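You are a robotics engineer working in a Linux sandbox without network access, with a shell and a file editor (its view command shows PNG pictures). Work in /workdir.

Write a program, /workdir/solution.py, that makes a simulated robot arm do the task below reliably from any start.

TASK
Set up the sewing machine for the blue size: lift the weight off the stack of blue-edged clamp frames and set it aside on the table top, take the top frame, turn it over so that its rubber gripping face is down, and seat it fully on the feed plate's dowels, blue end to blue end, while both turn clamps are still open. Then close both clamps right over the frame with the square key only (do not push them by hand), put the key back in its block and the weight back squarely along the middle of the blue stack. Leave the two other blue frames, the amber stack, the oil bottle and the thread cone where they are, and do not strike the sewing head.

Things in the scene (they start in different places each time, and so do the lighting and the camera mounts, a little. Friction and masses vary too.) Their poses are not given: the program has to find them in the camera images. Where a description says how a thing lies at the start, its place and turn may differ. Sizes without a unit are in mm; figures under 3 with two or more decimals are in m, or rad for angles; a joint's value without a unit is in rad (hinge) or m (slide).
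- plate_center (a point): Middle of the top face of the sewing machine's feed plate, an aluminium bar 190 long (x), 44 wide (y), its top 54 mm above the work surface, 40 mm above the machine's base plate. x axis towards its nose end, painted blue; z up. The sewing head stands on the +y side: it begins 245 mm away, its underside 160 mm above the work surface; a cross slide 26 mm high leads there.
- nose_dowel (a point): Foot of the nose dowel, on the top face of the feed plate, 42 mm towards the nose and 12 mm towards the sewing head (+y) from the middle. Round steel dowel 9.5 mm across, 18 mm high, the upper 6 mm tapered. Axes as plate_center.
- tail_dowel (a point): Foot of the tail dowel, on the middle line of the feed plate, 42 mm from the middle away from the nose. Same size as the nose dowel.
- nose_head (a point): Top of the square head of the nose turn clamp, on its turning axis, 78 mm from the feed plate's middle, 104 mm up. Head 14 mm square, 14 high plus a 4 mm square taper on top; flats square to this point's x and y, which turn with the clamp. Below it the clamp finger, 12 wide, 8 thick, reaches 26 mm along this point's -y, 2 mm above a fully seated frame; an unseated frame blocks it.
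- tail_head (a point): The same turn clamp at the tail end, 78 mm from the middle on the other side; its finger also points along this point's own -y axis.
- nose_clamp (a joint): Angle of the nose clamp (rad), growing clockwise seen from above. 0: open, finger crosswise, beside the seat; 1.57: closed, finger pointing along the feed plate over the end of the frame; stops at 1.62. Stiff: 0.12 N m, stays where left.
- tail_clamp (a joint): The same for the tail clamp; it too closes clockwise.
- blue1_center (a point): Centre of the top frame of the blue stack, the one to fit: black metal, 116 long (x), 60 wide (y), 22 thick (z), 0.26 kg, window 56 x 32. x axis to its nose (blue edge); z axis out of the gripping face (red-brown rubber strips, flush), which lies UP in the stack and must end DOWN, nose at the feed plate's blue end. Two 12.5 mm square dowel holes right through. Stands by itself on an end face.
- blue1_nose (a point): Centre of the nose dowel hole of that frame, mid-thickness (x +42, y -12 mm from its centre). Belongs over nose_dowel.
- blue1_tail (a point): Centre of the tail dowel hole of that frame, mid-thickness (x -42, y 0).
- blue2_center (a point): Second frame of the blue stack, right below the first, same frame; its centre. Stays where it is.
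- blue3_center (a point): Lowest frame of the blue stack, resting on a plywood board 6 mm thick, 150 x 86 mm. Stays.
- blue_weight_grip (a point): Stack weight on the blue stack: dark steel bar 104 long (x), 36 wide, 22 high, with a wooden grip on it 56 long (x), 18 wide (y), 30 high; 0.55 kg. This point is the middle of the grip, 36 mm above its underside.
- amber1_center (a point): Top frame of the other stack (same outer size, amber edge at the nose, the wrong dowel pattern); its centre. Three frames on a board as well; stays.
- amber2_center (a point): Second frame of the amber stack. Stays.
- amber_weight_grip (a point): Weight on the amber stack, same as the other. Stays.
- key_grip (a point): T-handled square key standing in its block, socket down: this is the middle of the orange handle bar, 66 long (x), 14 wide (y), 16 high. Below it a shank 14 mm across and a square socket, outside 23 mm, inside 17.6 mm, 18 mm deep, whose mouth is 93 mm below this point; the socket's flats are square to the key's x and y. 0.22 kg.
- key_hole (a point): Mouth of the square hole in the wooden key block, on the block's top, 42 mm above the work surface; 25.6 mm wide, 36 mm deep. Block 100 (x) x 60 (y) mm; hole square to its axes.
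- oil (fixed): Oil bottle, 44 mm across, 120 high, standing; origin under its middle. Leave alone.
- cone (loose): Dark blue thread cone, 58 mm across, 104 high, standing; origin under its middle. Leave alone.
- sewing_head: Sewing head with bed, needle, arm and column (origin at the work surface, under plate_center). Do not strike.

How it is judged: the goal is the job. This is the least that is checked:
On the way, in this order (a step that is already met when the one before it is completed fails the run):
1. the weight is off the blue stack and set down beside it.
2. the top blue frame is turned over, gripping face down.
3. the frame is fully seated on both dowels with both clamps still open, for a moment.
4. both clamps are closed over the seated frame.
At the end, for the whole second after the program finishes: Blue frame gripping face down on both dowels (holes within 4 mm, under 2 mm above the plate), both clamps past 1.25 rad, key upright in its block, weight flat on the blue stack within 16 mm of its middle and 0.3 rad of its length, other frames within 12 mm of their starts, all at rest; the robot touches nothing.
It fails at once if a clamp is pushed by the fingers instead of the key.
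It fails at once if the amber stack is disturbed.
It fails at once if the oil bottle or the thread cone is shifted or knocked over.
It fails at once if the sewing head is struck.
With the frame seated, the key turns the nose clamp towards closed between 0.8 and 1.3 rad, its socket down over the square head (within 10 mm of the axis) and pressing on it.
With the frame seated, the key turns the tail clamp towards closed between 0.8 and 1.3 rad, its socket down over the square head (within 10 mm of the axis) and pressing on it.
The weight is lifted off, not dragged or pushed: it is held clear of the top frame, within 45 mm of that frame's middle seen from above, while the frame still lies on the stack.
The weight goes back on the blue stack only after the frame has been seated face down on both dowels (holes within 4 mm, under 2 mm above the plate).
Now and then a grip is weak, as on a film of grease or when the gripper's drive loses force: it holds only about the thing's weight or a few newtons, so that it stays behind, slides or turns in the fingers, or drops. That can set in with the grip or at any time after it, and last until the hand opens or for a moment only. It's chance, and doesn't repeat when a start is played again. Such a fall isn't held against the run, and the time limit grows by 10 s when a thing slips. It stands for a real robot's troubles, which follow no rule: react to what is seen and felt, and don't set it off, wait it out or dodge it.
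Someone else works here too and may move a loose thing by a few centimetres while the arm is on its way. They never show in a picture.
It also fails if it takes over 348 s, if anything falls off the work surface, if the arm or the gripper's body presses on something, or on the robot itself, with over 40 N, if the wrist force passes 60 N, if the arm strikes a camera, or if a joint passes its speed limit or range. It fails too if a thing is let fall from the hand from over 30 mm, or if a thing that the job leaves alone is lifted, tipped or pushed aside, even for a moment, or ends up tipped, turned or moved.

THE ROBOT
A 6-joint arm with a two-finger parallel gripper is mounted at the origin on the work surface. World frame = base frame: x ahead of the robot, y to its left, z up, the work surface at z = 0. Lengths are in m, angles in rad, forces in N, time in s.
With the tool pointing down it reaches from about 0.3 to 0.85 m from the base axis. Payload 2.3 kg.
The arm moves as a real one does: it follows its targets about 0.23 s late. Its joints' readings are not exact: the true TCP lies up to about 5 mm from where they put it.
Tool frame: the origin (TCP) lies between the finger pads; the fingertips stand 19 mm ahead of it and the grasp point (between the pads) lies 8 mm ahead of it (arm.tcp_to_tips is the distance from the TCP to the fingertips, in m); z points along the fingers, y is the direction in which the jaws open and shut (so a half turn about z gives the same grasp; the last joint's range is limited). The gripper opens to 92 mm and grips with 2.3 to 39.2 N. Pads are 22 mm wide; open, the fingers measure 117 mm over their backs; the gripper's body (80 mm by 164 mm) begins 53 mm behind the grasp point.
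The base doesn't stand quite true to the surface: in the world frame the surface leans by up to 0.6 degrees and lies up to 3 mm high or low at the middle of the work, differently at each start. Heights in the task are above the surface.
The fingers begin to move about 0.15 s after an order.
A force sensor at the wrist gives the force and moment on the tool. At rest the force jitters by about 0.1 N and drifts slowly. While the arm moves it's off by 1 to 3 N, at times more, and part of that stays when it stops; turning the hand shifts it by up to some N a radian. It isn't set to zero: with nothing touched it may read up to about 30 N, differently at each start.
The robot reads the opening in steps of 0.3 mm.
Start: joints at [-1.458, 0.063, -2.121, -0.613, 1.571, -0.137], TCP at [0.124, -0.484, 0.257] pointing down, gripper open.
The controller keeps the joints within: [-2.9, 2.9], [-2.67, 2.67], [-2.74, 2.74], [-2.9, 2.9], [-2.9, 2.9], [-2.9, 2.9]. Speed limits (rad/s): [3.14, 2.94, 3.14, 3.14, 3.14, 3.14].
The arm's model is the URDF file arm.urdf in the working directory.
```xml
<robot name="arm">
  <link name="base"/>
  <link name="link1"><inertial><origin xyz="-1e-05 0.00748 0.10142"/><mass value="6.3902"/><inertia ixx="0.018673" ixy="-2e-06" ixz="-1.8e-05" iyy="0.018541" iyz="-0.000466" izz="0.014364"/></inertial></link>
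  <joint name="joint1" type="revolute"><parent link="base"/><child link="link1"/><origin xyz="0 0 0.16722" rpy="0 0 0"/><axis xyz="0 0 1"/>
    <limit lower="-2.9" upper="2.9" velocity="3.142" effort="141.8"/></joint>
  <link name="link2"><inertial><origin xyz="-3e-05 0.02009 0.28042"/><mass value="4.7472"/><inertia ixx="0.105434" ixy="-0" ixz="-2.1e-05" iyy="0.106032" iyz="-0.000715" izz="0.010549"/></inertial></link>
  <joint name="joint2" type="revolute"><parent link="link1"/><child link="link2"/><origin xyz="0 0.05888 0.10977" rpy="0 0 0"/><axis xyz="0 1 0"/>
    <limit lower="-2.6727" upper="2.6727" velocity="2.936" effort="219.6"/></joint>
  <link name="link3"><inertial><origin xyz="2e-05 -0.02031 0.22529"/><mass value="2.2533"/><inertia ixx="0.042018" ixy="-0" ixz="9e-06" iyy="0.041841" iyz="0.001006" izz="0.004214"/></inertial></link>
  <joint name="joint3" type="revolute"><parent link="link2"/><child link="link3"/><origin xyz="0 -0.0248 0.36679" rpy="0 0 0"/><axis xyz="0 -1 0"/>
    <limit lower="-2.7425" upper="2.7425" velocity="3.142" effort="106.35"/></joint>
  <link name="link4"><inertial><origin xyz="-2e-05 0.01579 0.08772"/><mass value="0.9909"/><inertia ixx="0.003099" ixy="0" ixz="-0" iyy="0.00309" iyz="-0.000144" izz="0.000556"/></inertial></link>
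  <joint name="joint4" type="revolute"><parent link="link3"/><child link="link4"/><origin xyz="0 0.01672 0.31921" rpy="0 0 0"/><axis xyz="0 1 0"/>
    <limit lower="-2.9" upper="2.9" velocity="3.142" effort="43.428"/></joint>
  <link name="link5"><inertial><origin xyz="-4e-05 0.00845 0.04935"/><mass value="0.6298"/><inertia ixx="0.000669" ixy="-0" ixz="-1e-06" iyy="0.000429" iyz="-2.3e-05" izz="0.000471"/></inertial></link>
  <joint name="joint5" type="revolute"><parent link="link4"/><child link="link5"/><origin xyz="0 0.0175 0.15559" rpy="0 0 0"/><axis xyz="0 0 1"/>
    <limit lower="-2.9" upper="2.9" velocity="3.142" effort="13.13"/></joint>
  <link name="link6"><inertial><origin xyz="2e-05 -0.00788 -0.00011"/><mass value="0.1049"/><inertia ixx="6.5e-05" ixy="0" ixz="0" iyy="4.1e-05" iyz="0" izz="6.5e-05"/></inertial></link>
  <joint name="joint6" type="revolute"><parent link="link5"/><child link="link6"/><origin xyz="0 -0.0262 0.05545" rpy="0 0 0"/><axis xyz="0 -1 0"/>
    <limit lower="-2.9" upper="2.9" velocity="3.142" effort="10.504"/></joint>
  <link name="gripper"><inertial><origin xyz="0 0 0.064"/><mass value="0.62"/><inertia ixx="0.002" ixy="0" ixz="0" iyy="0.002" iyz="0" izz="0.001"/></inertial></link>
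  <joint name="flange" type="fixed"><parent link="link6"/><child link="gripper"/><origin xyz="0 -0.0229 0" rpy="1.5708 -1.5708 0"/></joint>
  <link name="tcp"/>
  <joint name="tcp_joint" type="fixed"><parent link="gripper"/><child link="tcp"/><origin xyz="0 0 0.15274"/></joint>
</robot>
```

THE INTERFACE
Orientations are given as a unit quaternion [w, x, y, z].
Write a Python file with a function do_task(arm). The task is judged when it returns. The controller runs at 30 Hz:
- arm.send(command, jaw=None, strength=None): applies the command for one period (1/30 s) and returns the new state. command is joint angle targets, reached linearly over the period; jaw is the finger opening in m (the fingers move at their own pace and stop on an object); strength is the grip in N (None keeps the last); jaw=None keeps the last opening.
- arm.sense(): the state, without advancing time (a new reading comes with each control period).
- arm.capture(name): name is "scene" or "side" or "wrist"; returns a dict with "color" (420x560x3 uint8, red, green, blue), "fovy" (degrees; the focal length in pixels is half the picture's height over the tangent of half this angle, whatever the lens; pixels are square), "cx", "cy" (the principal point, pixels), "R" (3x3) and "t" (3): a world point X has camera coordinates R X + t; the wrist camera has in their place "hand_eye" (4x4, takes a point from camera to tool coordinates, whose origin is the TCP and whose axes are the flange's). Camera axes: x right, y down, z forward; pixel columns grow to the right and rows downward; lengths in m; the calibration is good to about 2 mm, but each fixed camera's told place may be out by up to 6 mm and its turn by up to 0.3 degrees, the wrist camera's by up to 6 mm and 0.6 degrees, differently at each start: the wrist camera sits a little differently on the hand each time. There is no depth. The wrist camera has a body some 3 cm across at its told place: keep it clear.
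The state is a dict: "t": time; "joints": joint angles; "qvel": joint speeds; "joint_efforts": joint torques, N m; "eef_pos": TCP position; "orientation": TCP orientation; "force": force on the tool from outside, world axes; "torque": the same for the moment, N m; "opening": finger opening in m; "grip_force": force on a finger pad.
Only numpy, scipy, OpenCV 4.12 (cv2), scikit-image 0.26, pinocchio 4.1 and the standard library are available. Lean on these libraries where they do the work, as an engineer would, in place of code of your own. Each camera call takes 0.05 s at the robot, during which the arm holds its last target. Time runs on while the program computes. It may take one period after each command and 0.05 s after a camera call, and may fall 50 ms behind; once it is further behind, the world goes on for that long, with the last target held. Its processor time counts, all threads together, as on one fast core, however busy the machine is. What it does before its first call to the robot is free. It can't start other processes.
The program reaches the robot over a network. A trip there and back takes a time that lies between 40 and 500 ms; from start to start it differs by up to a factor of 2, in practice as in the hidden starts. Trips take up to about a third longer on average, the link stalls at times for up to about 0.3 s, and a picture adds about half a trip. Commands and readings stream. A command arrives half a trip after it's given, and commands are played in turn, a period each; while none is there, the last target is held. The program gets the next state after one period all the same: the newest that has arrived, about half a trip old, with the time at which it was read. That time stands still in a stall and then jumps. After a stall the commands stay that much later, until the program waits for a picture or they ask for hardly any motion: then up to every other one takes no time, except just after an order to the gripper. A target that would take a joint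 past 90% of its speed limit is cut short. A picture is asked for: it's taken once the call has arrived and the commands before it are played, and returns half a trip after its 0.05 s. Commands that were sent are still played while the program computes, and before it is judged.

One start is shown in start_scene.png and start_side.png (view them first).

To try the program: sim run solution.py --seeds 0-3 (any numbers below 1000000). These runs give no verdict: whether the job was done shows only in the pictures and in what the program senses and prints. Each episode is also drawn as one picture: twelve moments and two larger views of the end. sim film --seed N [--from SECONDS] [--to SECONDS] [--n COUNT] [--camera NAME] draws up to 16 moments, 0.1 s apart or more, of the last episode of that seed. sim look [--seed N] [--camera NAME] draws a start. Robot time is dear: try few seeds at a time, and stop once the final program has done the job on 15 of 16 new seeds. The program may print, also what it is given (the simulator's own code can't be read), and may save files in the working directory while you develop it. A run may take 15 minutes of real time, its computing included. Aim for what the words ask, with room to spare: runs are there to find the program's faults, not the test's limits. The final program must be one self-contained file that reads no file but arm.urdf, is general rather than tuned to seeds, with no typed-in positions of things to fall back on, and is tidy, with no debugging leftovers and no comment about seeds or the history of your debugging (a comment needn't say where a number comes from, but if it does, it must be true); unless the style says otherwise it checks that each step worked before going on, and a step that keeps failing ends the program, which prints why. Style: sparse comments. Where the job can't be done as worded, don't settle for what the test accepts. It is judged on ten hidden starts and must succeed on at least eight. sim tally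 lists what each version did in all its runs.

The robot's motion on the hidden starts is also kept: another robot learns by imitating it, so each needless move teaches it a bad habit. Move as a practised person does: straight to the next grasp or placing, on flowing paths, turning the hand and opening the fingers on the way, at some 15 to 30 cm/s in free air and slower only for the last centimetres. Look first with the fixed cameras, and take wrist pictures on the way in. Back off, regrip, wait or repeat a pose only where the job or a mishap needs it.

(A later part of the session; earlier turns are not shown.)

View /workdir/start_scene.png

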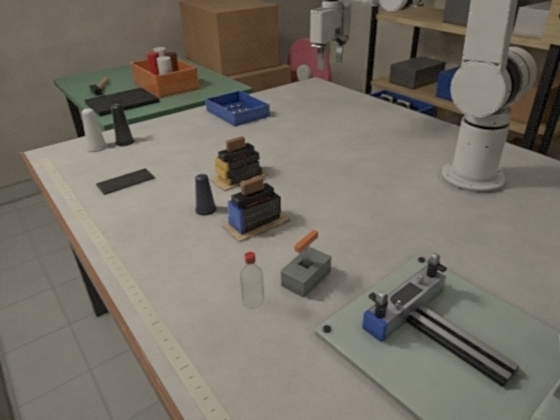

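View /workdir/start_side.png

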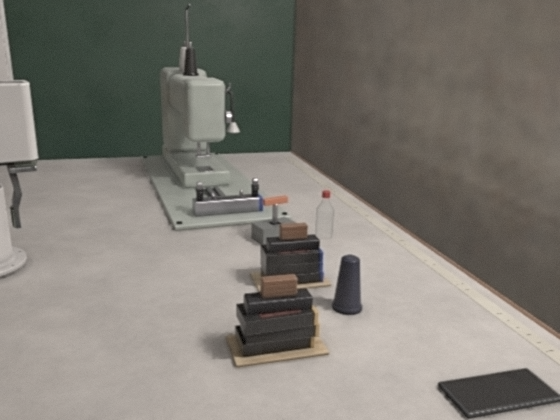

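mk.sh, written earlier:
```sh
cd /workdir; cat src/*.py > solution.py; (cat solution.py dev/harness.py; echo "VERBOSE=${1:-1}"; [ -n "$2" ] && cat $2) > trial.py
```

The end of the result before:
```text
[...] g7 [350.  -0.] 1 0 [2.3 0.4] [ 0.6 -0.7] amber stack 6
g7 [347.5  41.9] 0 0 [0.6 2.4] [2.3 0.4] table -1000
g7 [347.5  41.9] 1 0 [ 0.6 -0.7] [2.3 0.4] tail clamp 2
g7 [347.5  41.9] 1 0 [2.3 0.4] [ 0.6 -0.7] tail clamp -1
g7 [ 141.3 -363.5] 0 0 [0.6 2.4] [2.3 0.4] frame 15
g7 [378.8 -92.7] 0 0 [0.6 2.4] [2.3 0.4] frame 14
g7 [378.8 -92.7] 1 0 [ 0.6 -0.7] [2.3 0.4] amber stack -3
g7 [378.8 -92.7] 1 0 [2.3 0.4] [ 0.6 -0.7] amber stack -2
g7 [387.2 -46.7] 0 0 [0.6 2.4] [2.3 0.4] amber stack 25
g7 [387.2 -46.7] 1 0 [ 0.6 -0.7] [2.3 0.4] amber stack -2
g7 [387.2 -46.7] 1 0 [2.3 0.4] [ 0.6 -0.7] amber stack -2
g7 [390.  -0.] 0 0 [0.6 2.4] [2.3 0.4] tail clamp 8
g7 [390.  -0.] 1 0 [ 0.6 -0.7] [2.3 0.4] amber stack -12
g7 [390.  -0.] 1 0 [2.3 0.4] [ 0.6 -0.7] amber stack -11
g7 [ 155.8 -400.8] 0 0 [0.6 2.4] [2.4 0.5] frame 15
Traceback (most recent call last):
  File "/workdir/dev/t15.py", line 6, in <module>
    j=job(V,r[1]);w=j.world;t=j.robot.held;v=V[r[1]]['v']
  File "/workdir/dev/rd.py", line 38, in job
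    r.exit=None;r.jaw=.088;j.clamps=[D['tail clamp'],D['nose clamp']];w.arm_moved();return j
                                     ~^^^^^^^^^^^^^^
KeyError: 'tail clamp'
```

```bash
cd /workdir && PYTHONPATH=dev python - <<'E'
from ed import *
p='src/f_job.py'
edit(p,(between(p,'            try:\n                swing','        goals = [T @ rest'),'''            try:
                swings = (start + robot.arch(start, end, h).qs(np.linspace(0, 1, 11)) for h in (0.03, 0.08))
                return any(robot.clearances(qs, WIDE_OPEN, None, [frame]).min() > room for qs in swings)
            except Mishap:
                return False

'''))
edit('src/e_motion.py',('(0, 0.015, 0.03, 0.05, 0.07)','(0, 0.015, 0.03, 0.05, 0.08)'))
edit('dev/t15.py',("if r[0]=='fit':","if r[0]=='fit' and r[1]>3:"))
edit('dev/off.py',("j.world.put(j.frame,T,RESTING);","j.world.put(j.frame,T,RESTING);j.robot.q=j.robot.solve(T@g.tool);"))
E
python dev/off.py 2>/dev/null | grep -A1 stand;python dev/t15.py 57542 53385 56443 56207 52054 54249
```

```text
stand 0.3 [347.5  41.9  58.   83.1  90.    0. ] [-0.834  0.91  -2.07  -1.75   1.846 -0.65 ] [-0.565  0.423 -2.33  -0.244  2.349  0.476]
seat [ 0.466  0.558 -2.475 -0.812  0.538 -0.847] [ 0.378  0.902 -2.181 -1.891  1.391  0.425]
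--
stand 0.21 [350.  -0.  58.  90.  90.   0.] [-0.931  0.858 -2.123 -1.679  1.915 -0.887] [-0.684  0.425 -2.331 -0.249  2.348  0.48 ]
seat [ 0.347  0.56  -2.472 -0.807  0.538 -0.845] [ 0.269  0.931 -2.105 -1.876  1.499  0.162]
--
stand 0.47 [378.8 -92.7  58.  103.8  90.    0. ] [-0.905  0.941 -2.026 -1.778  1.787 -0.486] [-0.867  0.482 -2.237 -0.248  2.396  0.527]
seat [ 0.075  0.607 -2.378 -0.808  0.52  -0.896] [ 0.351  0.936 -2.407 -2.172  1.436  0.312]
--
stand 0.25 [387.2  46.7  58.   83.1  90.    0. ] [-0.93   0.804 -2.138 -1.563  1.965 -1.101] [-0.507  0.478 -2.236 -0.242  2.396  0.527]
seat [ 0.435  0.601 -2.378 -0.803  0.52  -0.897] [ 0.312  0.918 -2.062 -1.798  1.414  0.367]
--
stand 0.23 [387.2  46.7  58.   83.1  90.    0. ] [-0.773  0.946 -1.968 -1.727  1.778 -0.468] [-0.506  0.475 -2.235 -0.237  2.396  0.528]
seat [ 0.435  0.597 -2.377 -0.797  0.52  -0.898] [ 0.332  0.907 -2.1   -1.822  1.409  0.382]
--
stand 0.3 [387.2  46.7  58.   83.1  90.    0. ] [-0.482  0.95  -2.239 -2.046  1.647 -0.164] [-0.506  0.478 -2.235 -0.241  2.396  0.529]
seat [ 0.435  0.601 -2.377 -0.8    0.52  -0.898] [ 0.333  0.927 -2.019 -1.767  1.426  0.339]
--
stand 0.45 [350.  -0.  58.  90.  90.   0.] [-0.466  0.956 -1.931 -1.703  1.775 -0.456] [-0.686  0.418 -2.327 -0.235  2.349  0.476]
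seat [ 0.346  0.551 -2.476 -0.808  0.539 -0.85 ] [ 0.404  0.897 -2.275 -1.986  1.405  0.394]
--
stand 0.18 [347.5  41.9  58.   83.1  90.    0. ] [-0.894  0.831 -2.059 -1.529  1.956 -1.049] [-0.566  0.417 -2.327 -0.233  2.349  0.474]
seat [ 0.466  0.55  -2.477 -0.809  0.539 -0.85 ] [ 0.327  0.902 -2.191 -1.913  1.42   0.357]
57542 5 weight [ 0. 10.  0.] [-0.5 10.  -0.5] 0.82 was [-0.5 10.  -0.5] 0.83 0.08
57542 7 frame [ -3.2  14.9 -25. ] [ -4.6  15.4 -25.3] 0.98 was [ -4.6  15.4 -25.3] 0.97 0.1
57542 9 frame [ -3.1  14.9 -24. ] [  9.4  18.  -23.2] 0.97 was [  9.4  18.1 -23. ] 0.97 0.51
57542 10 frame [  9.4  18.1 -23. ] [  9.4  18.5 -23. ] 0.86 was [  9.4  18.5 -23. ] 0.87 0.1
57542 12 frame [ -3.1  14.9 -24. ] [ -3.   14.8 -23.5] 0.94 was [ -3.   14.8 -23.5] 0.94 0.09
57542 14 key [ 0.  8. 15.] [ 0.3  7.8 15.1] 0.82 was [ 0.3  7.8 15.1] 0.82 0.08
57542 16 key [ 1.8 13.4 15.1] [2.5 7.9 8.4] 0.78 was [2.5 8.1 8.4] 0.79 0.43
57542 17 key [2.5 8.1 8.4] [ 3.7 12.3 16. ] 0.76 was [ 2.  10.7 10.6] 0.81 0.43
57542 19 key [ 2.  10.7 10.6] [ 1.5 11.  10.3] 0.69 was [ 1.5 11.  10.3] 0.68 0.43
57542 21 weight [ 0. 10.  0.] [-0.   9.3 -0.4] 0.8 was [-0.   9.3 -0.4] 0.76 0.09
53385 5 weight [ 0. 10.  0.] [-0.2 10.  -0.9] 0.86 was [-0.2 10.  -0.9] 0.9 0.08
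53385 7 frame [ -3.2  14.9 -25. ] [ -3.8  14.9 -25.2] 0.98 was [ -3.8  14.9 -25.2] 0.98 0.09
53385 9 frame [ -3.1  14.9 -24. ] [ -0.3  16.9 -22.8] 0.96 was [ -0.3  16.7 -23.1] 0.95 0.53
53385 11 key [  0.   8. -15.] [ -1.    7.6 -15.4] 0.9 was [ -1.    7.6 -15.4] 0.89 0.07
53385 13 key [ -1.    7.6 -15.4] [ -1.2   7.4 -15. ] 0.79 was [ -1.2   7.4 -15. ] 0.76 0.44
53385 15 key [ -1.3   7.5 -15. ] [ -1.4   7.2 -14.8] 0.89 was [ -1.4   7.2 -14.8] 0.9 0.07
53385 17 weight [ 0. 10.  0.] [ 0.1 10.2 -0.3] 0.8 was [ 0.1 10.2 -0.3] 0.82 0.08
56443 5 weight [ 0. 10.  0.] [-1.1  9.8 -1.3] 0.89 was [-1.1  9.8 -1.3] 0.89 0.07
56443 7 frame [ -3.2  14.9 -25. ] [ -5.5  16.  -25.6] 0.98 was [ -5.5  16.  -25.6] 0.98 0.09
56443 9 frame [ -3.1  14.9 -24. ] [ -2.9  14.6 -23.8] 0.93 was [ -2.9  14.6 -23.8] 0.94 0.08
56443 11 key [ 0.  8. 15.] [-0.3  7.6 15.2] 0.73 was [-0.3  7.6 15.2] 0.73 0.44
56443 13 key [-0.2  7.6 15.2] [-0.6  7.2 15.2] 0.77 was [-0.6  7.2 15.2] 0.77 0.48
56443 15 key [-0.6  7.2 15.2] [-0.7  7.1 15.1] 0.87 was [-0.7  7.1 15.1] 0.86 0.06
56443 17 weight [ 0. 10.  0.] [ 0.1 10.3 -0.7] 0.86 was [ 0.1 10.3 -0.7] 0.86 0.06
56207 5 weight [ 0. 10.  0.] [-0.7  9.6 -0.6] 0.84 was [-0.7  9.6 -0.6] 0.85 0.08
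56207 7 frame [ -3.2  14.9 -25. ] [ -4.7  15.8 -24.9] 0.96 was [ -4.7  15.8 -24.9] 0.97 0.1
56207 9 frame [ -3.1  14.9 -24. ] [ -2.5  14.4 -23.9] 0.89 was [ -2.5  14.4 -23.9] 0.88 0.08
56207 11 key [ 0.  8. 15.] [-1.   8.4 15.4] 0.79 was [-1.1  9.2 15.4] 0.79 0.42
56207 13 key [-1.1  9.2 15.4] [-0.7  8.9 14.6] 0.8 was [-0.7  8.9 14.6] 0.8 0.08
56207 15 key [-0.8  8.9 14.6] [-0.9  8.5 14. ] 0.87 was [-0.9  8.5 14. ] 0.88 0.07
56207 17 weight [ 0. 10.  0.] [ 2.9 10.  -5.9] 0.81 was [-0.2 10.3 -0.1] 0.72 0.42
52054 5 weight [ 0. 10.  0.] [-1.  10.3 -1.2] 0.82 was [-1.  10.3 -1.2] 0.82 0.07
52054 7 frame [ -3.2  14.9 -25. ] [ -5.1  15.9 -25.2] 0.94 was [ -5.1  15.9 -25.2] 0.92 0.09
52054 9 frame [ -3.1  14.9 -24. ] [ -2.8  15.1 -23.9] 0.96 was [ -2.8  15.1 -23.9] 0.96 0.09
52054 11 key [ 0.  8. 15.] [ 0.   8.2 15.1] 0.88 was [ 0.   8.2 15.1] 0.88 0.07
52054 13 key [ 0.1  8.2 15.1] [-0.3  7.8 14.5] 0.86 was [-0.3  7.8 14.5] 0.86 0.07
52054 15 key [-0.3  7.8 14.5] [ 0.3  7.7 14.3] 0.86 was [ 0.3  7.7 14.3] 0.88 0.07
52054 16 key [ 0.3  7.7 14.3] [-6.7  4.4 19.5] 0.78 was [-6.7  4.5 19.5] 0.77 0.41
52054 17 key [-6.7  4.5 19.5] [-15.   -1.3  28.9] 0.73 was [-15.1  -1.1  28.9] 0.74 0.43
52054 18 key [-15.1  -1.1  28.9] [-14.8  -2.   28.5] 0.72 was [-14.8  -2.   28.5] 0.72 0.42
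52054 19 key [-14.8  -2.   28.5] [-25.7  -4.8  37.9] 0.86 was [-25.5  -5.4  37.7] 0.87 0.34
52054 21 key [ 0.  8. 15.] [-3.2  9.  15.7] 0.87 was [-3.8 11.2 15.8] 0.91 0.34
52054 23 weight [ 0. 10.  0.] [-0.   9.5 -0.5] 0.81 was [-0.   9.5 -0.5] 0.82 0.06
54249 5 weight [ 0. 10.  0.] [-0.3  9.9  0.2] 0.87 was [-0.3  9.9  0.2] 0.86 0.07
54249 7 frame [ -3.2  14.9 -25. ] [ -4.2  15.6 -25.6] 0.97 was [ -4.2  15.6 -25.6] 0.96 0.09
54249 9 frame [ -3.1  14.9 -24. ] [ -0.1  18.8 -24.5] 0.94 was [ -0.1  18.8 -24.5] 0.94 0.49
54249 11 key [ 0.  8. 15.] [-0.9  7.8 15.4] 0.89 was [-0.9  7.8 15.4] 0.89 0.06
54249 13 key [-0.8  7.8 15.4] [-0.9  7.7 15. ] 0.87 was [-0.9  7.7 15. ] 0.86 0.06
54249 15 key [-0.9  7.7 15. ] [-0.4  7.5 14.7] 0.79 was [-0.4  7.5 14.7] 0.8 0.06
54249 16 key [-0.4  7.5 14.7] [-0.3  7.3 14.7] 0.82 was [-0.3  7.3 14.7] 0.82 0.06
54249 18 weight [ 0. 10.  0.] [0.2 8.7 1.2] 0.79 was [0.2 8.7 1.2] 0.82 0.33
```

```bash
cd /workdir && cat > dev/t14.py <<'E'
from rd import *
ims=[]
for tag,k,P in (('57542',16,[(4,12.5,15.5),(2.5,8,8.4)]),('57542',19,[(4,12.5,15.5),(1.5,11,10.3)]),('56207',17,[(0,10,0),(2.9,10,-5.9)])):
    R=load(tag);V=views(R)
    j=job(V,k,'post');w=j.world;t=j.robot.held;v=V[k]['v'];L=w.local(t);e=Rotation.from_matrix(L[:3,:3]).as_euler('xyz',True)
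    for x,z,p in P:
        L=rigid((x*MM,L[1,3],z*MM));L[:3,:3]=Rotation.from_euler('xyz',[e[0],p,e[2]],True).as_matrix()
        T,f=w.trial(v,t,w.tool(v.q)@L,np.array([1.5e-3,.4e-3,1.5e-3,.03,.025,.016]));print(k,show(inv(w.tool(v.q))@T),round(f.support,2),round(f.length))
        M=inv(w.camera(v))@T;i=visible_edges(v,t.shape,M,w.covering(v,t));X=carry(M,t.shape.points[i]);n=v.across(X,t.shape.along[i]@M[:3,:3].T);uv=v.project(X);gap,s=v.nearest_edges(uv,n,2)
        lu=agreement(sample(v.blurred("grain",1.0),(uv+n*gap[:,None])[None])[0],n);ok=(abs(gap)<1.3)&(lu>.2)
        im=cv2.resize(np.clip(v.image*170,0,255).astype('u1'),None,fx=5,fy=5,interpolation=cv2.INTER_CUBIC)
        for u,o in zip(uv,ok):cv2.circle(im,tuple(np.round((u+.5)*5-.5).astype(int)),2,(0,255,0) if o else (255,0,0),-1)
        ims.append(im[130*5:330*5,225*5:350*5])
sheet(ims[0::2]+ims[1::2],3)
E
python dev/t14.py
```

View /workdir/pics/z.png

```text
16 [   4.    -0.6   12.7 -179.5   15.6    0.7] 0.75 399
16 [   2.6   -0.5    7.4 -179.6    8.4    0.8] 0.79 330
19 [  3.4  -0.1  12.8 179.8  16.1  -0.1] 0.46 133
19 [  1.3  -0.5  11.8 179.6  10.3   0.3] 0.74 239
17 [ -0.2  -0.   10.2 179.3  -0.1  -0.6] 0.77 386
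17 [  3.   -0.2   9.8 179.4  -6.    0.1] 0.8 375
```

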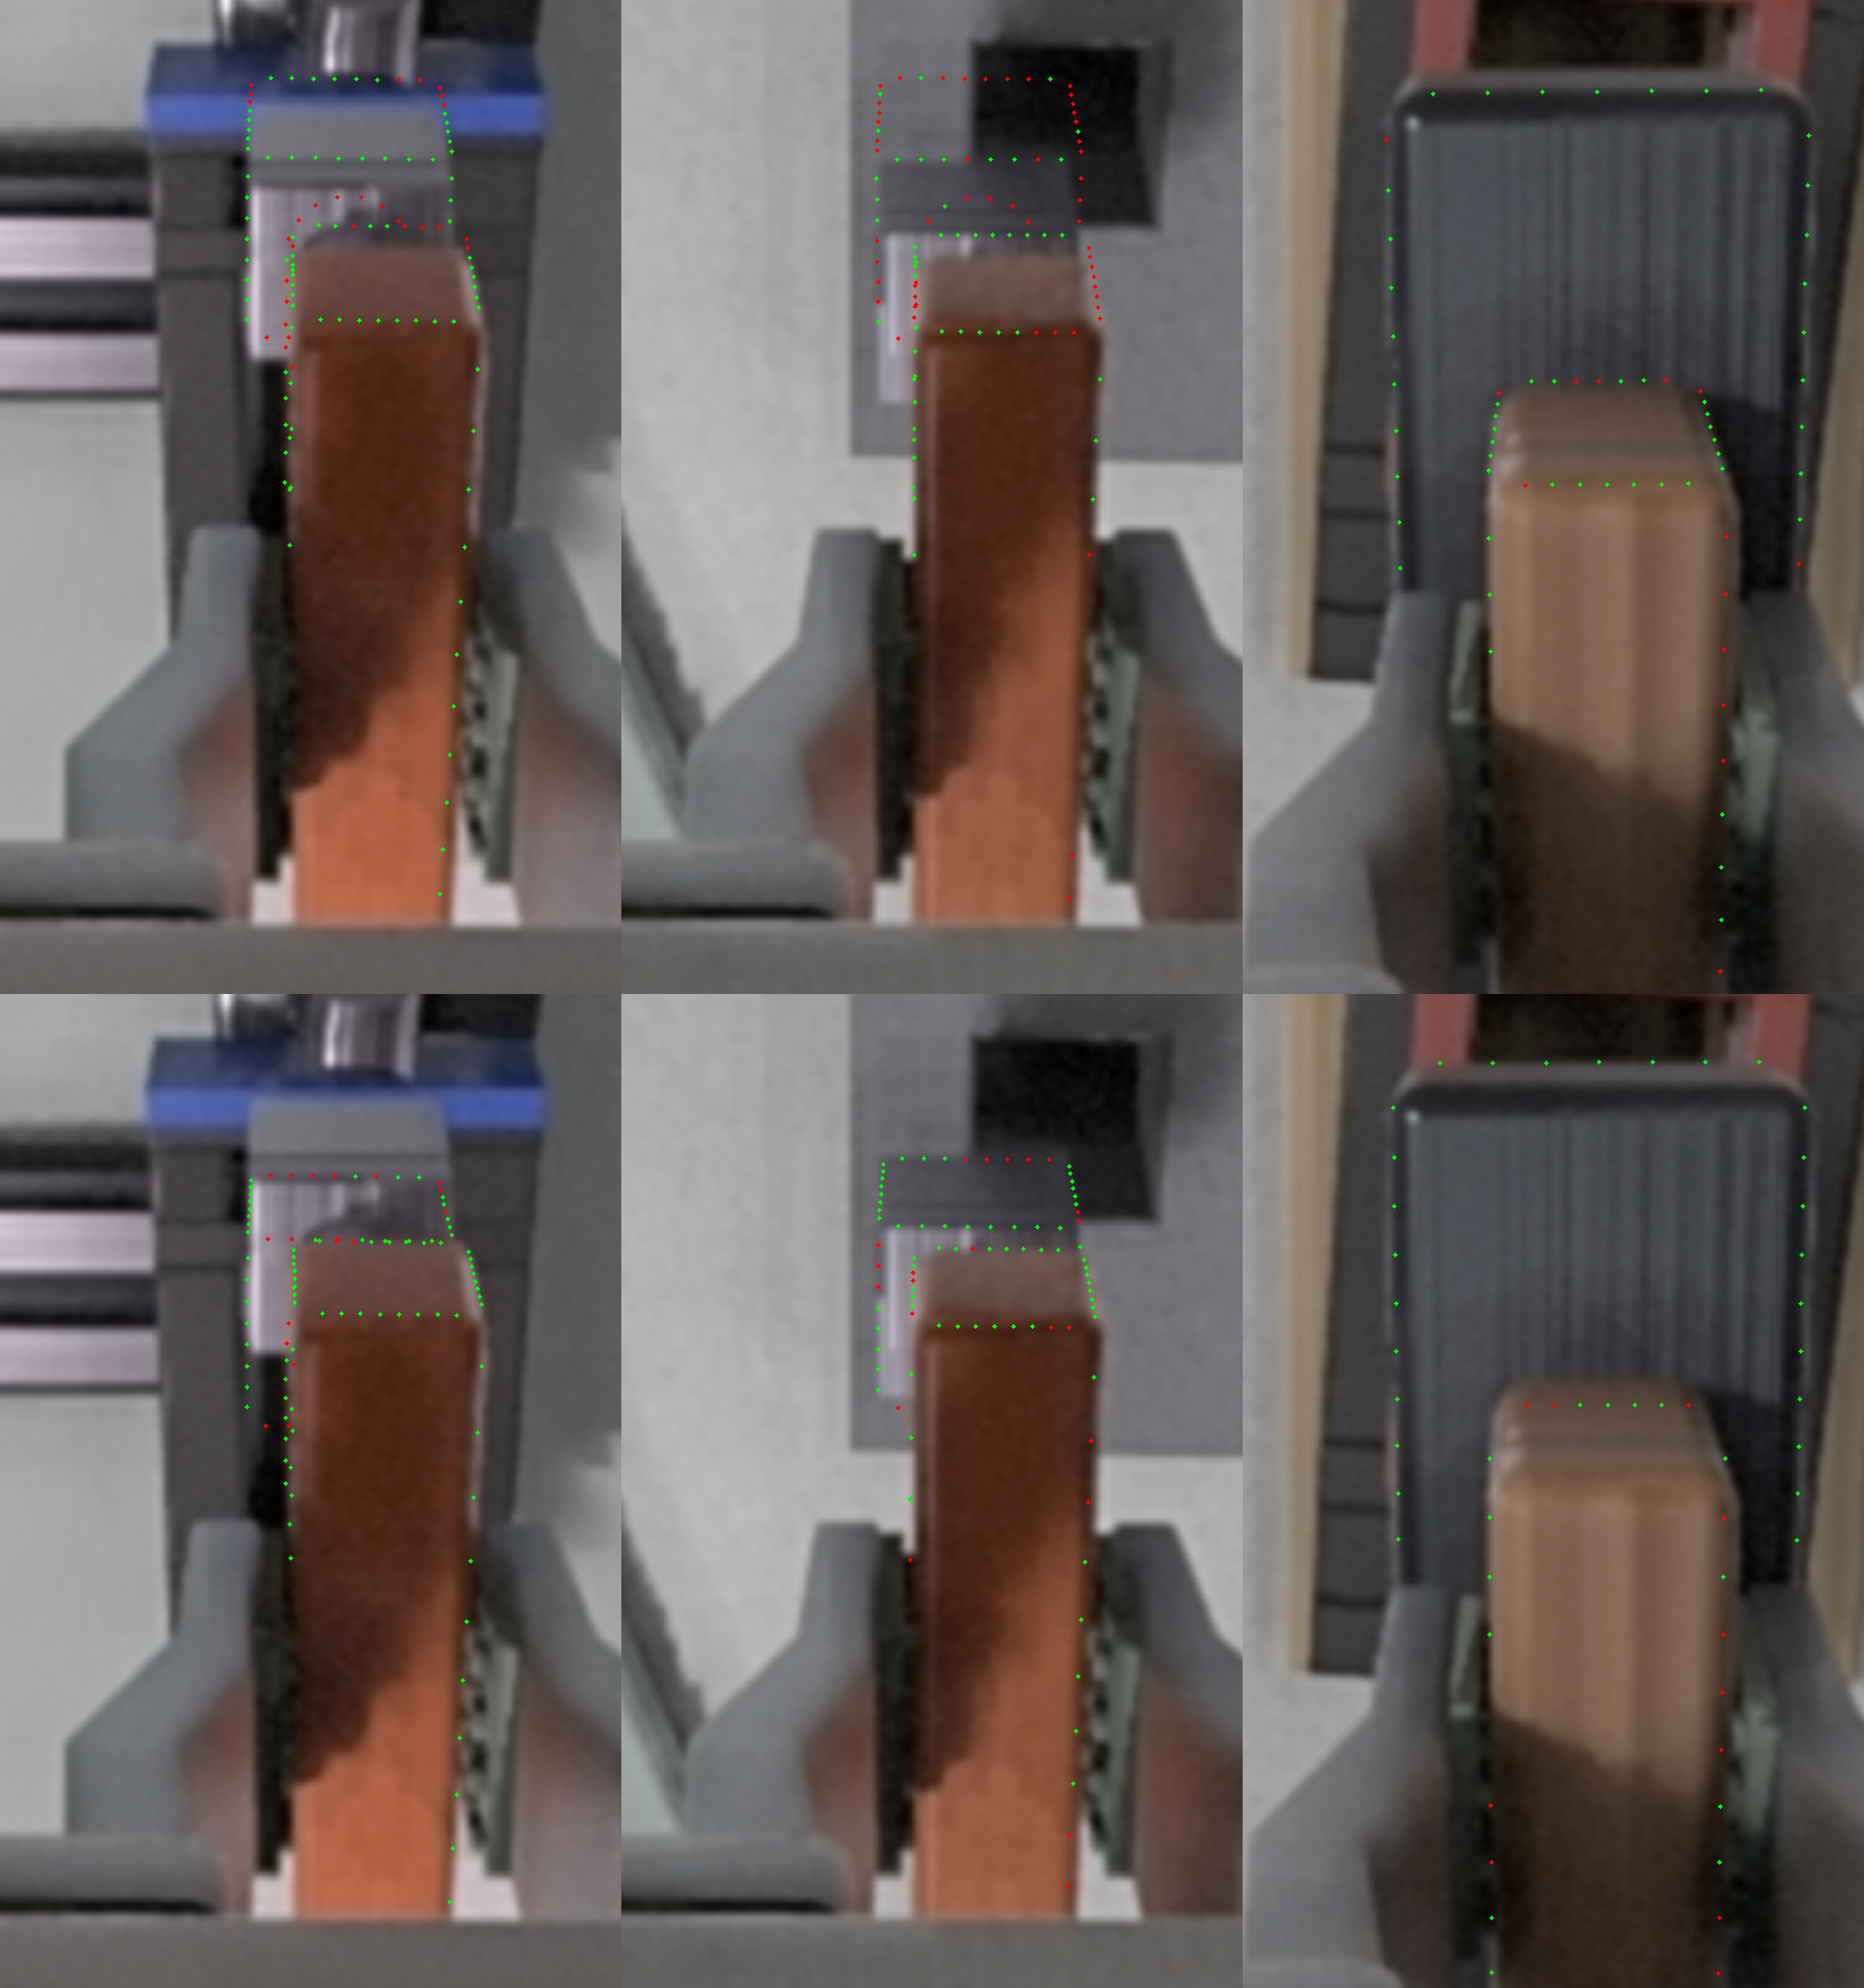

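```bash
cd /workdir && PYTHONPATH=dev python - <<'E'
from ed import *
edit('src/c_vision.py',('''    found = (np.abs(gap - A @ step) < 1.3) & (lined_up > 0.2)
''','''    miss = np.abs(gap - A @ step)
    found, quality = (miss < 1.3) & (lined_up > 0.2), ramp(miss, 2.0, 0.5) * ramp(lined_up, 0.1, 0.8)
'''),('pixels @ np.where(found, 1, -0.5)','pixels @ (1.3 * quality - 0.3)'))
p='src/f_job.py'
edit(p,(between(p,'        for slide, turn, count in','        if slipped:'),'''        for slide, turn, count, blur in ((7 * MM, 0.12, 700, 1.0), (18 * MM, 0.5, 300, 5.0), (25 * MM, 1.5, 900, 5.0)):
            if best.support < (0.8 if blur == 1 else 0.68):
                found, _ = world.search([view], thing.shape, before, [slide, 0, slide, 0.02, turn, 0], [thing],
                                        tool[:3, :3], 3 if blur == 1 else 7, count, 0.3 if blur == 1 else 0.6, blur)
                other, fit = world.trial(view, thing, found, 2 * own)
                if fit.length > best.length + 40:
                    guess, best, slipped = other, fit, True
'''))
edit('src/d_world.py',('count=160, shrink=0.5):','count=160, shrink=0.5, blur=5.0):'),('sigma = 5.0 if pixels > 25 else 2.5 if pixels > 8 else 1.0','sigma = min(blur, 5.0 if pixels > 25 else 2.5 if pixels > 8 else 1.0)'))
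E
cat > dev/t15.py <<'E'
from rd import *
for tag in sys.argv[1:]:
    R=load(tag);V=views(R)
    for r in R:
        if r[0]=='fit' and r[1]>3:
            j=job(V,r[1]);w=j.world;t=j.robot.held;v=V[r[1]]['v']
            if t is None or t.name!=r[2]:continue
            a=show(w.local(t))[[0,2,4]];t0=time.process_time();log=[];tr=w.trial
            def trial(*x):
                T,f=tr(*x);log.append(f'{show(inv(w.tool(v.q))@T)[[0,2,4]]} {f.support:.2f}/{f.length:.0f}');return T,f
            w.trial=trial
            try:j.track_held(v)
            except Mishap:print('X',end='')
            dt=time.process_time()-t0
            if len(log)>1:print(tag,r[1],t.name,show(w.local(t))[[0,2,4]],'was',show(world(r[4]).local(world(r[4]).D[t.name]))[[0,2,4]],round(dt,2),*log)
E
python dev/t15.py 57542 53385 56443 56207 52054 54249;python dev/t11.py 53385 52054
```

```text
57542 9 frame [  6.1  16.4 -24. ] was [  9.4  18.1 -23. ] 0.23 [ -2.2  13.3 -23.7] 0.55/363 [  5.9  17.  -22.6] 0.70/509
57542 16 key [ 3.  10.3 14.6] was [2.5 8.1 8.4] 0.2 [ 1.2  8.2 16.1] 0.68/197 [ 2.7 11.5 14.7] 0.77/242
57542 17 key [ 1.9 11.1 10.6] was [ 2.  10.7 10.6] 0.19 [2.3 8.2 9.7] 0.70/174 [ 1.3 13.4 10.7] 0.79/252
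57542 19 key [ 1.5 11.  10.3] was [ 1.5 11.  10.3] 0.2 [ 1.5 10.8 10.3] 0.69/211 [ 1.  13.8 10.6] 0.76/155
53385 9 frame [ -0.3  16.7 -23. ] was [ -0.3  16.7 -23.1] 0.2 [ -3.6  14.8 -24. ] 0.69/498 [ -0.3  16.7 -23.1] 0.95/937
53385 13 key [ -1.2   7.4 -15. ] was [ -1.2   7.4 -15. ] 0.19 [ -1.2   7.2 -15.1] 0.73/222 [ -1.5   8.1 -15.1] 0.76/220
53385 17 weight [ 0.1 10.2 -0.3] was [ 0.1 10.2 -0.3] 0.17 [ 0.2 10.1 -0.3] 0.79/348 [ 0.5  8.  -1.2] 0.84/369
56443 11 key [-0.3  7.6 15.2] was [-0.3  7.6 15.2] 0.17 [-0.3  7.5 15.2] 0.73/244 [-0.5  6.9 17.3] 0.78/267
56443 13 key [-0.6  7.2 15.2] was [-0.6  7.2 15.2] 0.18 [-0.5  6.9 15.2] 0.76/239 [-0.5  6.8 15.2] 0.76/240
56207 5 weight [-0.7  9.6 -0.6] was [-0.7  9.6 -0.6] 0.17 [-0.8  9.7 -0.5] 0.79/339 [ 0.7  6.5 -6. ] 0.87/328
56207 11 key [-0.6  7.9 15.1] was [-1.1  9.2 15.4] 0.19 [-0.5  7.9 15. ] 0.76/276 [-0.8  8.1 15.3] 0.79/283
56207 17 weight [-0.2 10.3 -0.1] was [-0.2 10.3 -0.1] 0.17 [-0.2 10.3 -0.1] 0.72/274 [-1.7 11.1 -3.1] 0.66/225
52054 5 weight [-1.  10.3 -1.2] was [-1.  10.3 -1.2] 0.17 [-1.1 10.4 -1.1] 0.79/269 [-1.5 11.1  0.4] 0.78/281
52054 16 key [-5.  -1.9 18.9] was [-6.7  4.5 19.5] 0.19 [ 0.2  7.4 14.2] 0.57/63 [-5.8  0.8 19.1] 0.74/188
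52054 17 key [-12.8  -6.3  27.6] was [-15.1  -1.1  28.9] 0.18 [-6.8  4.5 19.2] 0.44/31 [-13.1  -5.7  27.8] 0.75/196
52054 18 key [-14.8  -2.   28.5] was [-14.8  -2.   28.5] 0.18 [-15.   -1.7  28.6] 0.72/180 [-13.6  -5.8  27.9] 0.71/167
52054 19 key [-20.3  -8.5  33.2] was [-25.5  -5.4  37.7] 0.18 [-15.8  -2.7  28.8] 0.55/136 [-20.3  -8.5  33.2] 0.75/263
52054 21 key [-2.9  7.6 15.5] was [-3.8 11.2 15.8] 0.18 [-0.9  8.2 15.3] 0.62/133 [-3.   8.2 15.6] 0.86/234
54249 9 frame [ -0.   18.7 -24.7] was [ -0.1  18.8 -24.5] 0.18 [ -3.5  17.1 -24.8] 0.72/537 [  0.   18.6 -25. ] 0.93/938
54249 18 weight [0.4 7.2 1.6] was [0.2 8.7 1.2] 0.2 [0.2 8.9 0.8] 0.78/317 [0.2 8.  1.9] 0.81/372
53385 11 tail clamp 0.13 [(True, 0.15), (True, 0.15), (True, 0.14)] 0.148
53385 12 tail clamp 1.51 [(True, 1.49), (True, 1.51), (False, 0.01)] 0.109
53385 13 nose clamp -0.15 [(True, -0.14), (True, -0.14), (True, -0.14)] 0.158
53385 14 nose clamp 1.56 [(True, 1.55), (True, 1.55), (True, 1.55)] 0.144
52054 11 tail clamp 0.26 [(True, 0.28), (True, 0.28), (True, 0.28)] 0.162
52054 12 tail clamp 1.58 [(True, 1.58), (True, 1.58), (True, 1.62)] 0.147
52054 13 nose clamp 0.29 [(True, 0.29), (True, 0.29), (True, 0.29)] 0.177
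52054 14 nose clamp 1.47 [(True, 1.46), (True, 1.46), (True, 1.47)] 0.174
```

```bash
cd /workdir && PYTHONPATH=dev python - <<'E'
from ed import *
p='src/f_job.py'
edit(p,(between(p,'        slipped = False\n','        if slipped:'),'''        slipped, good = False, LOOSE[thing.name].good_fit
        for shortfall, slide, turn, effort in SLIP_SEARCHES:
            if best.support < good - shortfall:
                found, _ = world.search([view], thing.shape, guess, [slide, 0, slide, 0.02, turn, 0], [thing],
                                        tool[:3, :3], **effort)
                other, fit = world.trial(view, thing, found, 2 * own)
                if fit.length > best.length + 45:
                    guess, best, slipped = other, fit, True
'''),
(between(p,'Loose = namedtuple','RESTING ='),'''Loose = namedtuple("Loose", "colour mark good_fit rests")
LOOSE = {"frame": Loose("blue", 55 * MM * EX, 0.88, [*ON_END, FACE_UP, FACE_DOWN, *on_sides(30)]),
         "weight": Loose("warm", np.zeros(3), 0.76, [UPRIGHT_WEIGHT, on_sides(18)[0]]),
         "key": Loose("warm", np.zeros(3), 0.8, [UPRIGHT_KEY, *FALLEN_KEY])}
SHARP = dict(rounds=3, count=700, shrink=0.3, blur=1.0)
SLIP_SEARCHES = [(0, 7 * MM, 0.12, SHARP), (0.06, 18 * MM, 0.5, dict(rounds=7, count=300, shrink=0.6)),
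                 (0.13, 25 * MM, 1.5, dict(rounds=7, count=900, shrink=0.6)), (0.08, 7 * MM, 0.12, SHARP)]
'''),('length + 25 * (fit is','length + 15 * (fit is'))
E
python dev/t15.py 57542 52054 | cut -c1-80
cat > dev/probe.py <<'E'

_orig_release=Job.release
def _rel(self,T):
    r=self.robot
    if r.held is self.key and _D.step=='return_key':
        tool=raised(r.tool,.028);r.move([(tool,.07)]);r.wait(1);ax=self.pose(self.key)[:3,:3];cam=np.sign(tool[:3,0]@ax[:,0]);out=[]
        for d in (cam*ax[:,0],-cam*ax[:,0],ax[:,1],-ax[:,1]):
            f0=r.force;p0=CHAIN.forward(r.q)[:3,3]
            hit=r.move([(shifted(tool,.004*d),.0015)],lambda:(f0-r.force)@d>.6);out.append(round(float((np.array(r.state['eef_pos'])-p0)@d*1000),2))
            r.move([(tool,.02)]);r.wait(.8)
        print('hole room cam,far,+y,-y',out,'q6',round(r.q[5],2))
        r.move([(raised(tool,-.028),.07)])
    _orig_release(self,T)
Job.release=_rel
E
sh dev/mk.sh 0 dev/probe.py; sim run trial.py --seeds 7-10
```

```text
57542 9 frame [  9.4  18.1 -22.9] was [  9.4  18.1 -23. ] 0.56 [ -2.2  13.3 -23.
57542 10 frame [  9.4  18.5 -23. ] was [  9.4  18.5 -23. ] 0.26 [  9.4  18.7 -22
57542 16 key [ 1.3  7.9 16. ] was [2.5 8.1 8.4] 0.56 [ 1.2  8.2 16.1] 0.68/197 [
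57542 17 key [ 1.9 10.8 10.6] was [ 2.  10.7 10.6] 0.21 [2.3 8.2 9.7] 0.70/174 [
57542 19 key [ 1.5 11.  10.3] was [ 1.5 11.  10.3] 0.57 [ 1.5 10.8 10.3] 0.69/21
52054 16 key [-4.6 -3.5 18.7] was [-6.7  4.5 19.5] 0.17 [ 0.2  7.4 14.2] 0.57/63
52054 17 key [-12.8  -6.3  27.6] was [-15.1  -1.1  28.9] 0.18 [-6.8  4.5 19.2] 0
52054 18 key [-14.8  -2.   28.5] was [-14.8  -2.   28.5] 0.35 [-15.   -1.7  28.6
52054 19 key [-22.   -7.7  34.6] was [-25.5  -5.4  37.7] 0.35 [-15.8  -2.7  28.8
52054 21 key [-3.1  8.5 15.6] was [-3.8 11.2 15.8] 0.19 [-0.9  8.2 15.3] 0.62/13
seed 7: ran (100.78 s, 1.2 s of it while the program computed)
  peaks (forces smoothed over 0.04 s; joint_speed as a share of its limit): {'wrist_N': 23.1, 'joint_speed': 0.56}
  printed:
    run 56120 survey cpu 1.51
          v14 wrist nose clamp 0.52 inn [-2.5 -0.7  0.6  0.   0.1  5.9]
    hole room cam,far,+y,-y [2.03, 0.66, 1.05, -0.65] q6 -0.08
    park_weight@1.6 stand_frame@11.9 seat_frame@22.8 take_key@35.2 close_clamp@40.7 close_clamp@50.4 return_key@59.6 return_weight@85.6
    gaps [0.2, -0.3, -0.6, -0.0, -1.9, 0.3, -0.2, -6.5, 0.8] angles [1.58, 1.45]
seed 8: ran (101.37 s, 1.24 s of it while the program computed)
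  peaks (forces smoothed over 0.04 s; joint_speed as a share of its limit): {'wrist_N': 16.11, 'joint_speed': 0.53}
  printed:
    run 54293 survey cpu 1.57
     29.5 !! seat frame: the frame has turned too far in the fingers
    hole room cam,far,+y,-y [1.69, 1.23, 1.77, 1.12] q6 -0.13
    park_weight@1.3 stand_frame@11.3 seat_frame@20.8 put_aside@29.5 seat_frame@34.9 take_key@45.3 close_clamp@50.1 close_clamp@59.0 return_key@67.5 return_weight@87.5
    gaps [3.1, 2.3, 2.3, -1.4, 0.3, -0.5, -6.5, 1.6] angles [1.62, 1.56]
seed 9: ran (85.25 s, 1.15 s of it while the program computed)
  peaks (forces smoothed over 0.04 s; joint_speed as a share of its limit): {'wrist_N': 23.54, 'joint_speed': 0.53}
  printed:
          v2 side feed plate 0.33 inn [ 0.  0.  0. -0.  0. -0.]
    run 56036 survey cpu 1.45
    hole room cam,far,+y,-y [1.17, 1.79, 1.4, 1.47] q6 -0.21
    park_weight@1.1 stand_frame@9.9 seat_frame@19.3 take_key@30.5 close_clamp@35.1 close_clamp@43.8 return_key@52.4 return_weight@72.2
    gaps [4.0, 1.0, -0.6, 0.5, -1.2, -6.5, 2.5] angles [1.63, 1.57]
seed 10: ran (86.92 s, 1.05 s of it while the program computed)
  peaks (forces smoothed over 0.04 s; joint_speed as a share of its limit): {'wrist_N': 24.47, 'joint_speed': 0.57}
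  printed:
          v2 side feed plate 0.00 inn [-0. -0. -0.  0.  0.  0.]
    run 56849 survey cpu 1.52
    hole room cam,far,+y,-y [1.4, 1.54, 1.61, 1.38] q6 -0.25
    park_weight@1.2 stand_frame@10.2 seat_frame@19.7 take_key@31.5 close_clamp@36.0 close_clamp@45.3 return_key@54.4 return_weight@74.2
    gaps [3.7, 2.1, -2.8, -1.3, -3.6, -6.5, 5.2] angles [1.55, 1.59]
seed 7 drawn, picture: /workdir/pics/film_35_7.png
seed 8 drawn, picture: /workdir/pics/film_35_8.png
seed 9 drawn, picture: /workdir/pics/film_35_9.png
seed 10 drawn, picture: /workdir/pics/film_35_10.png
4 run
```

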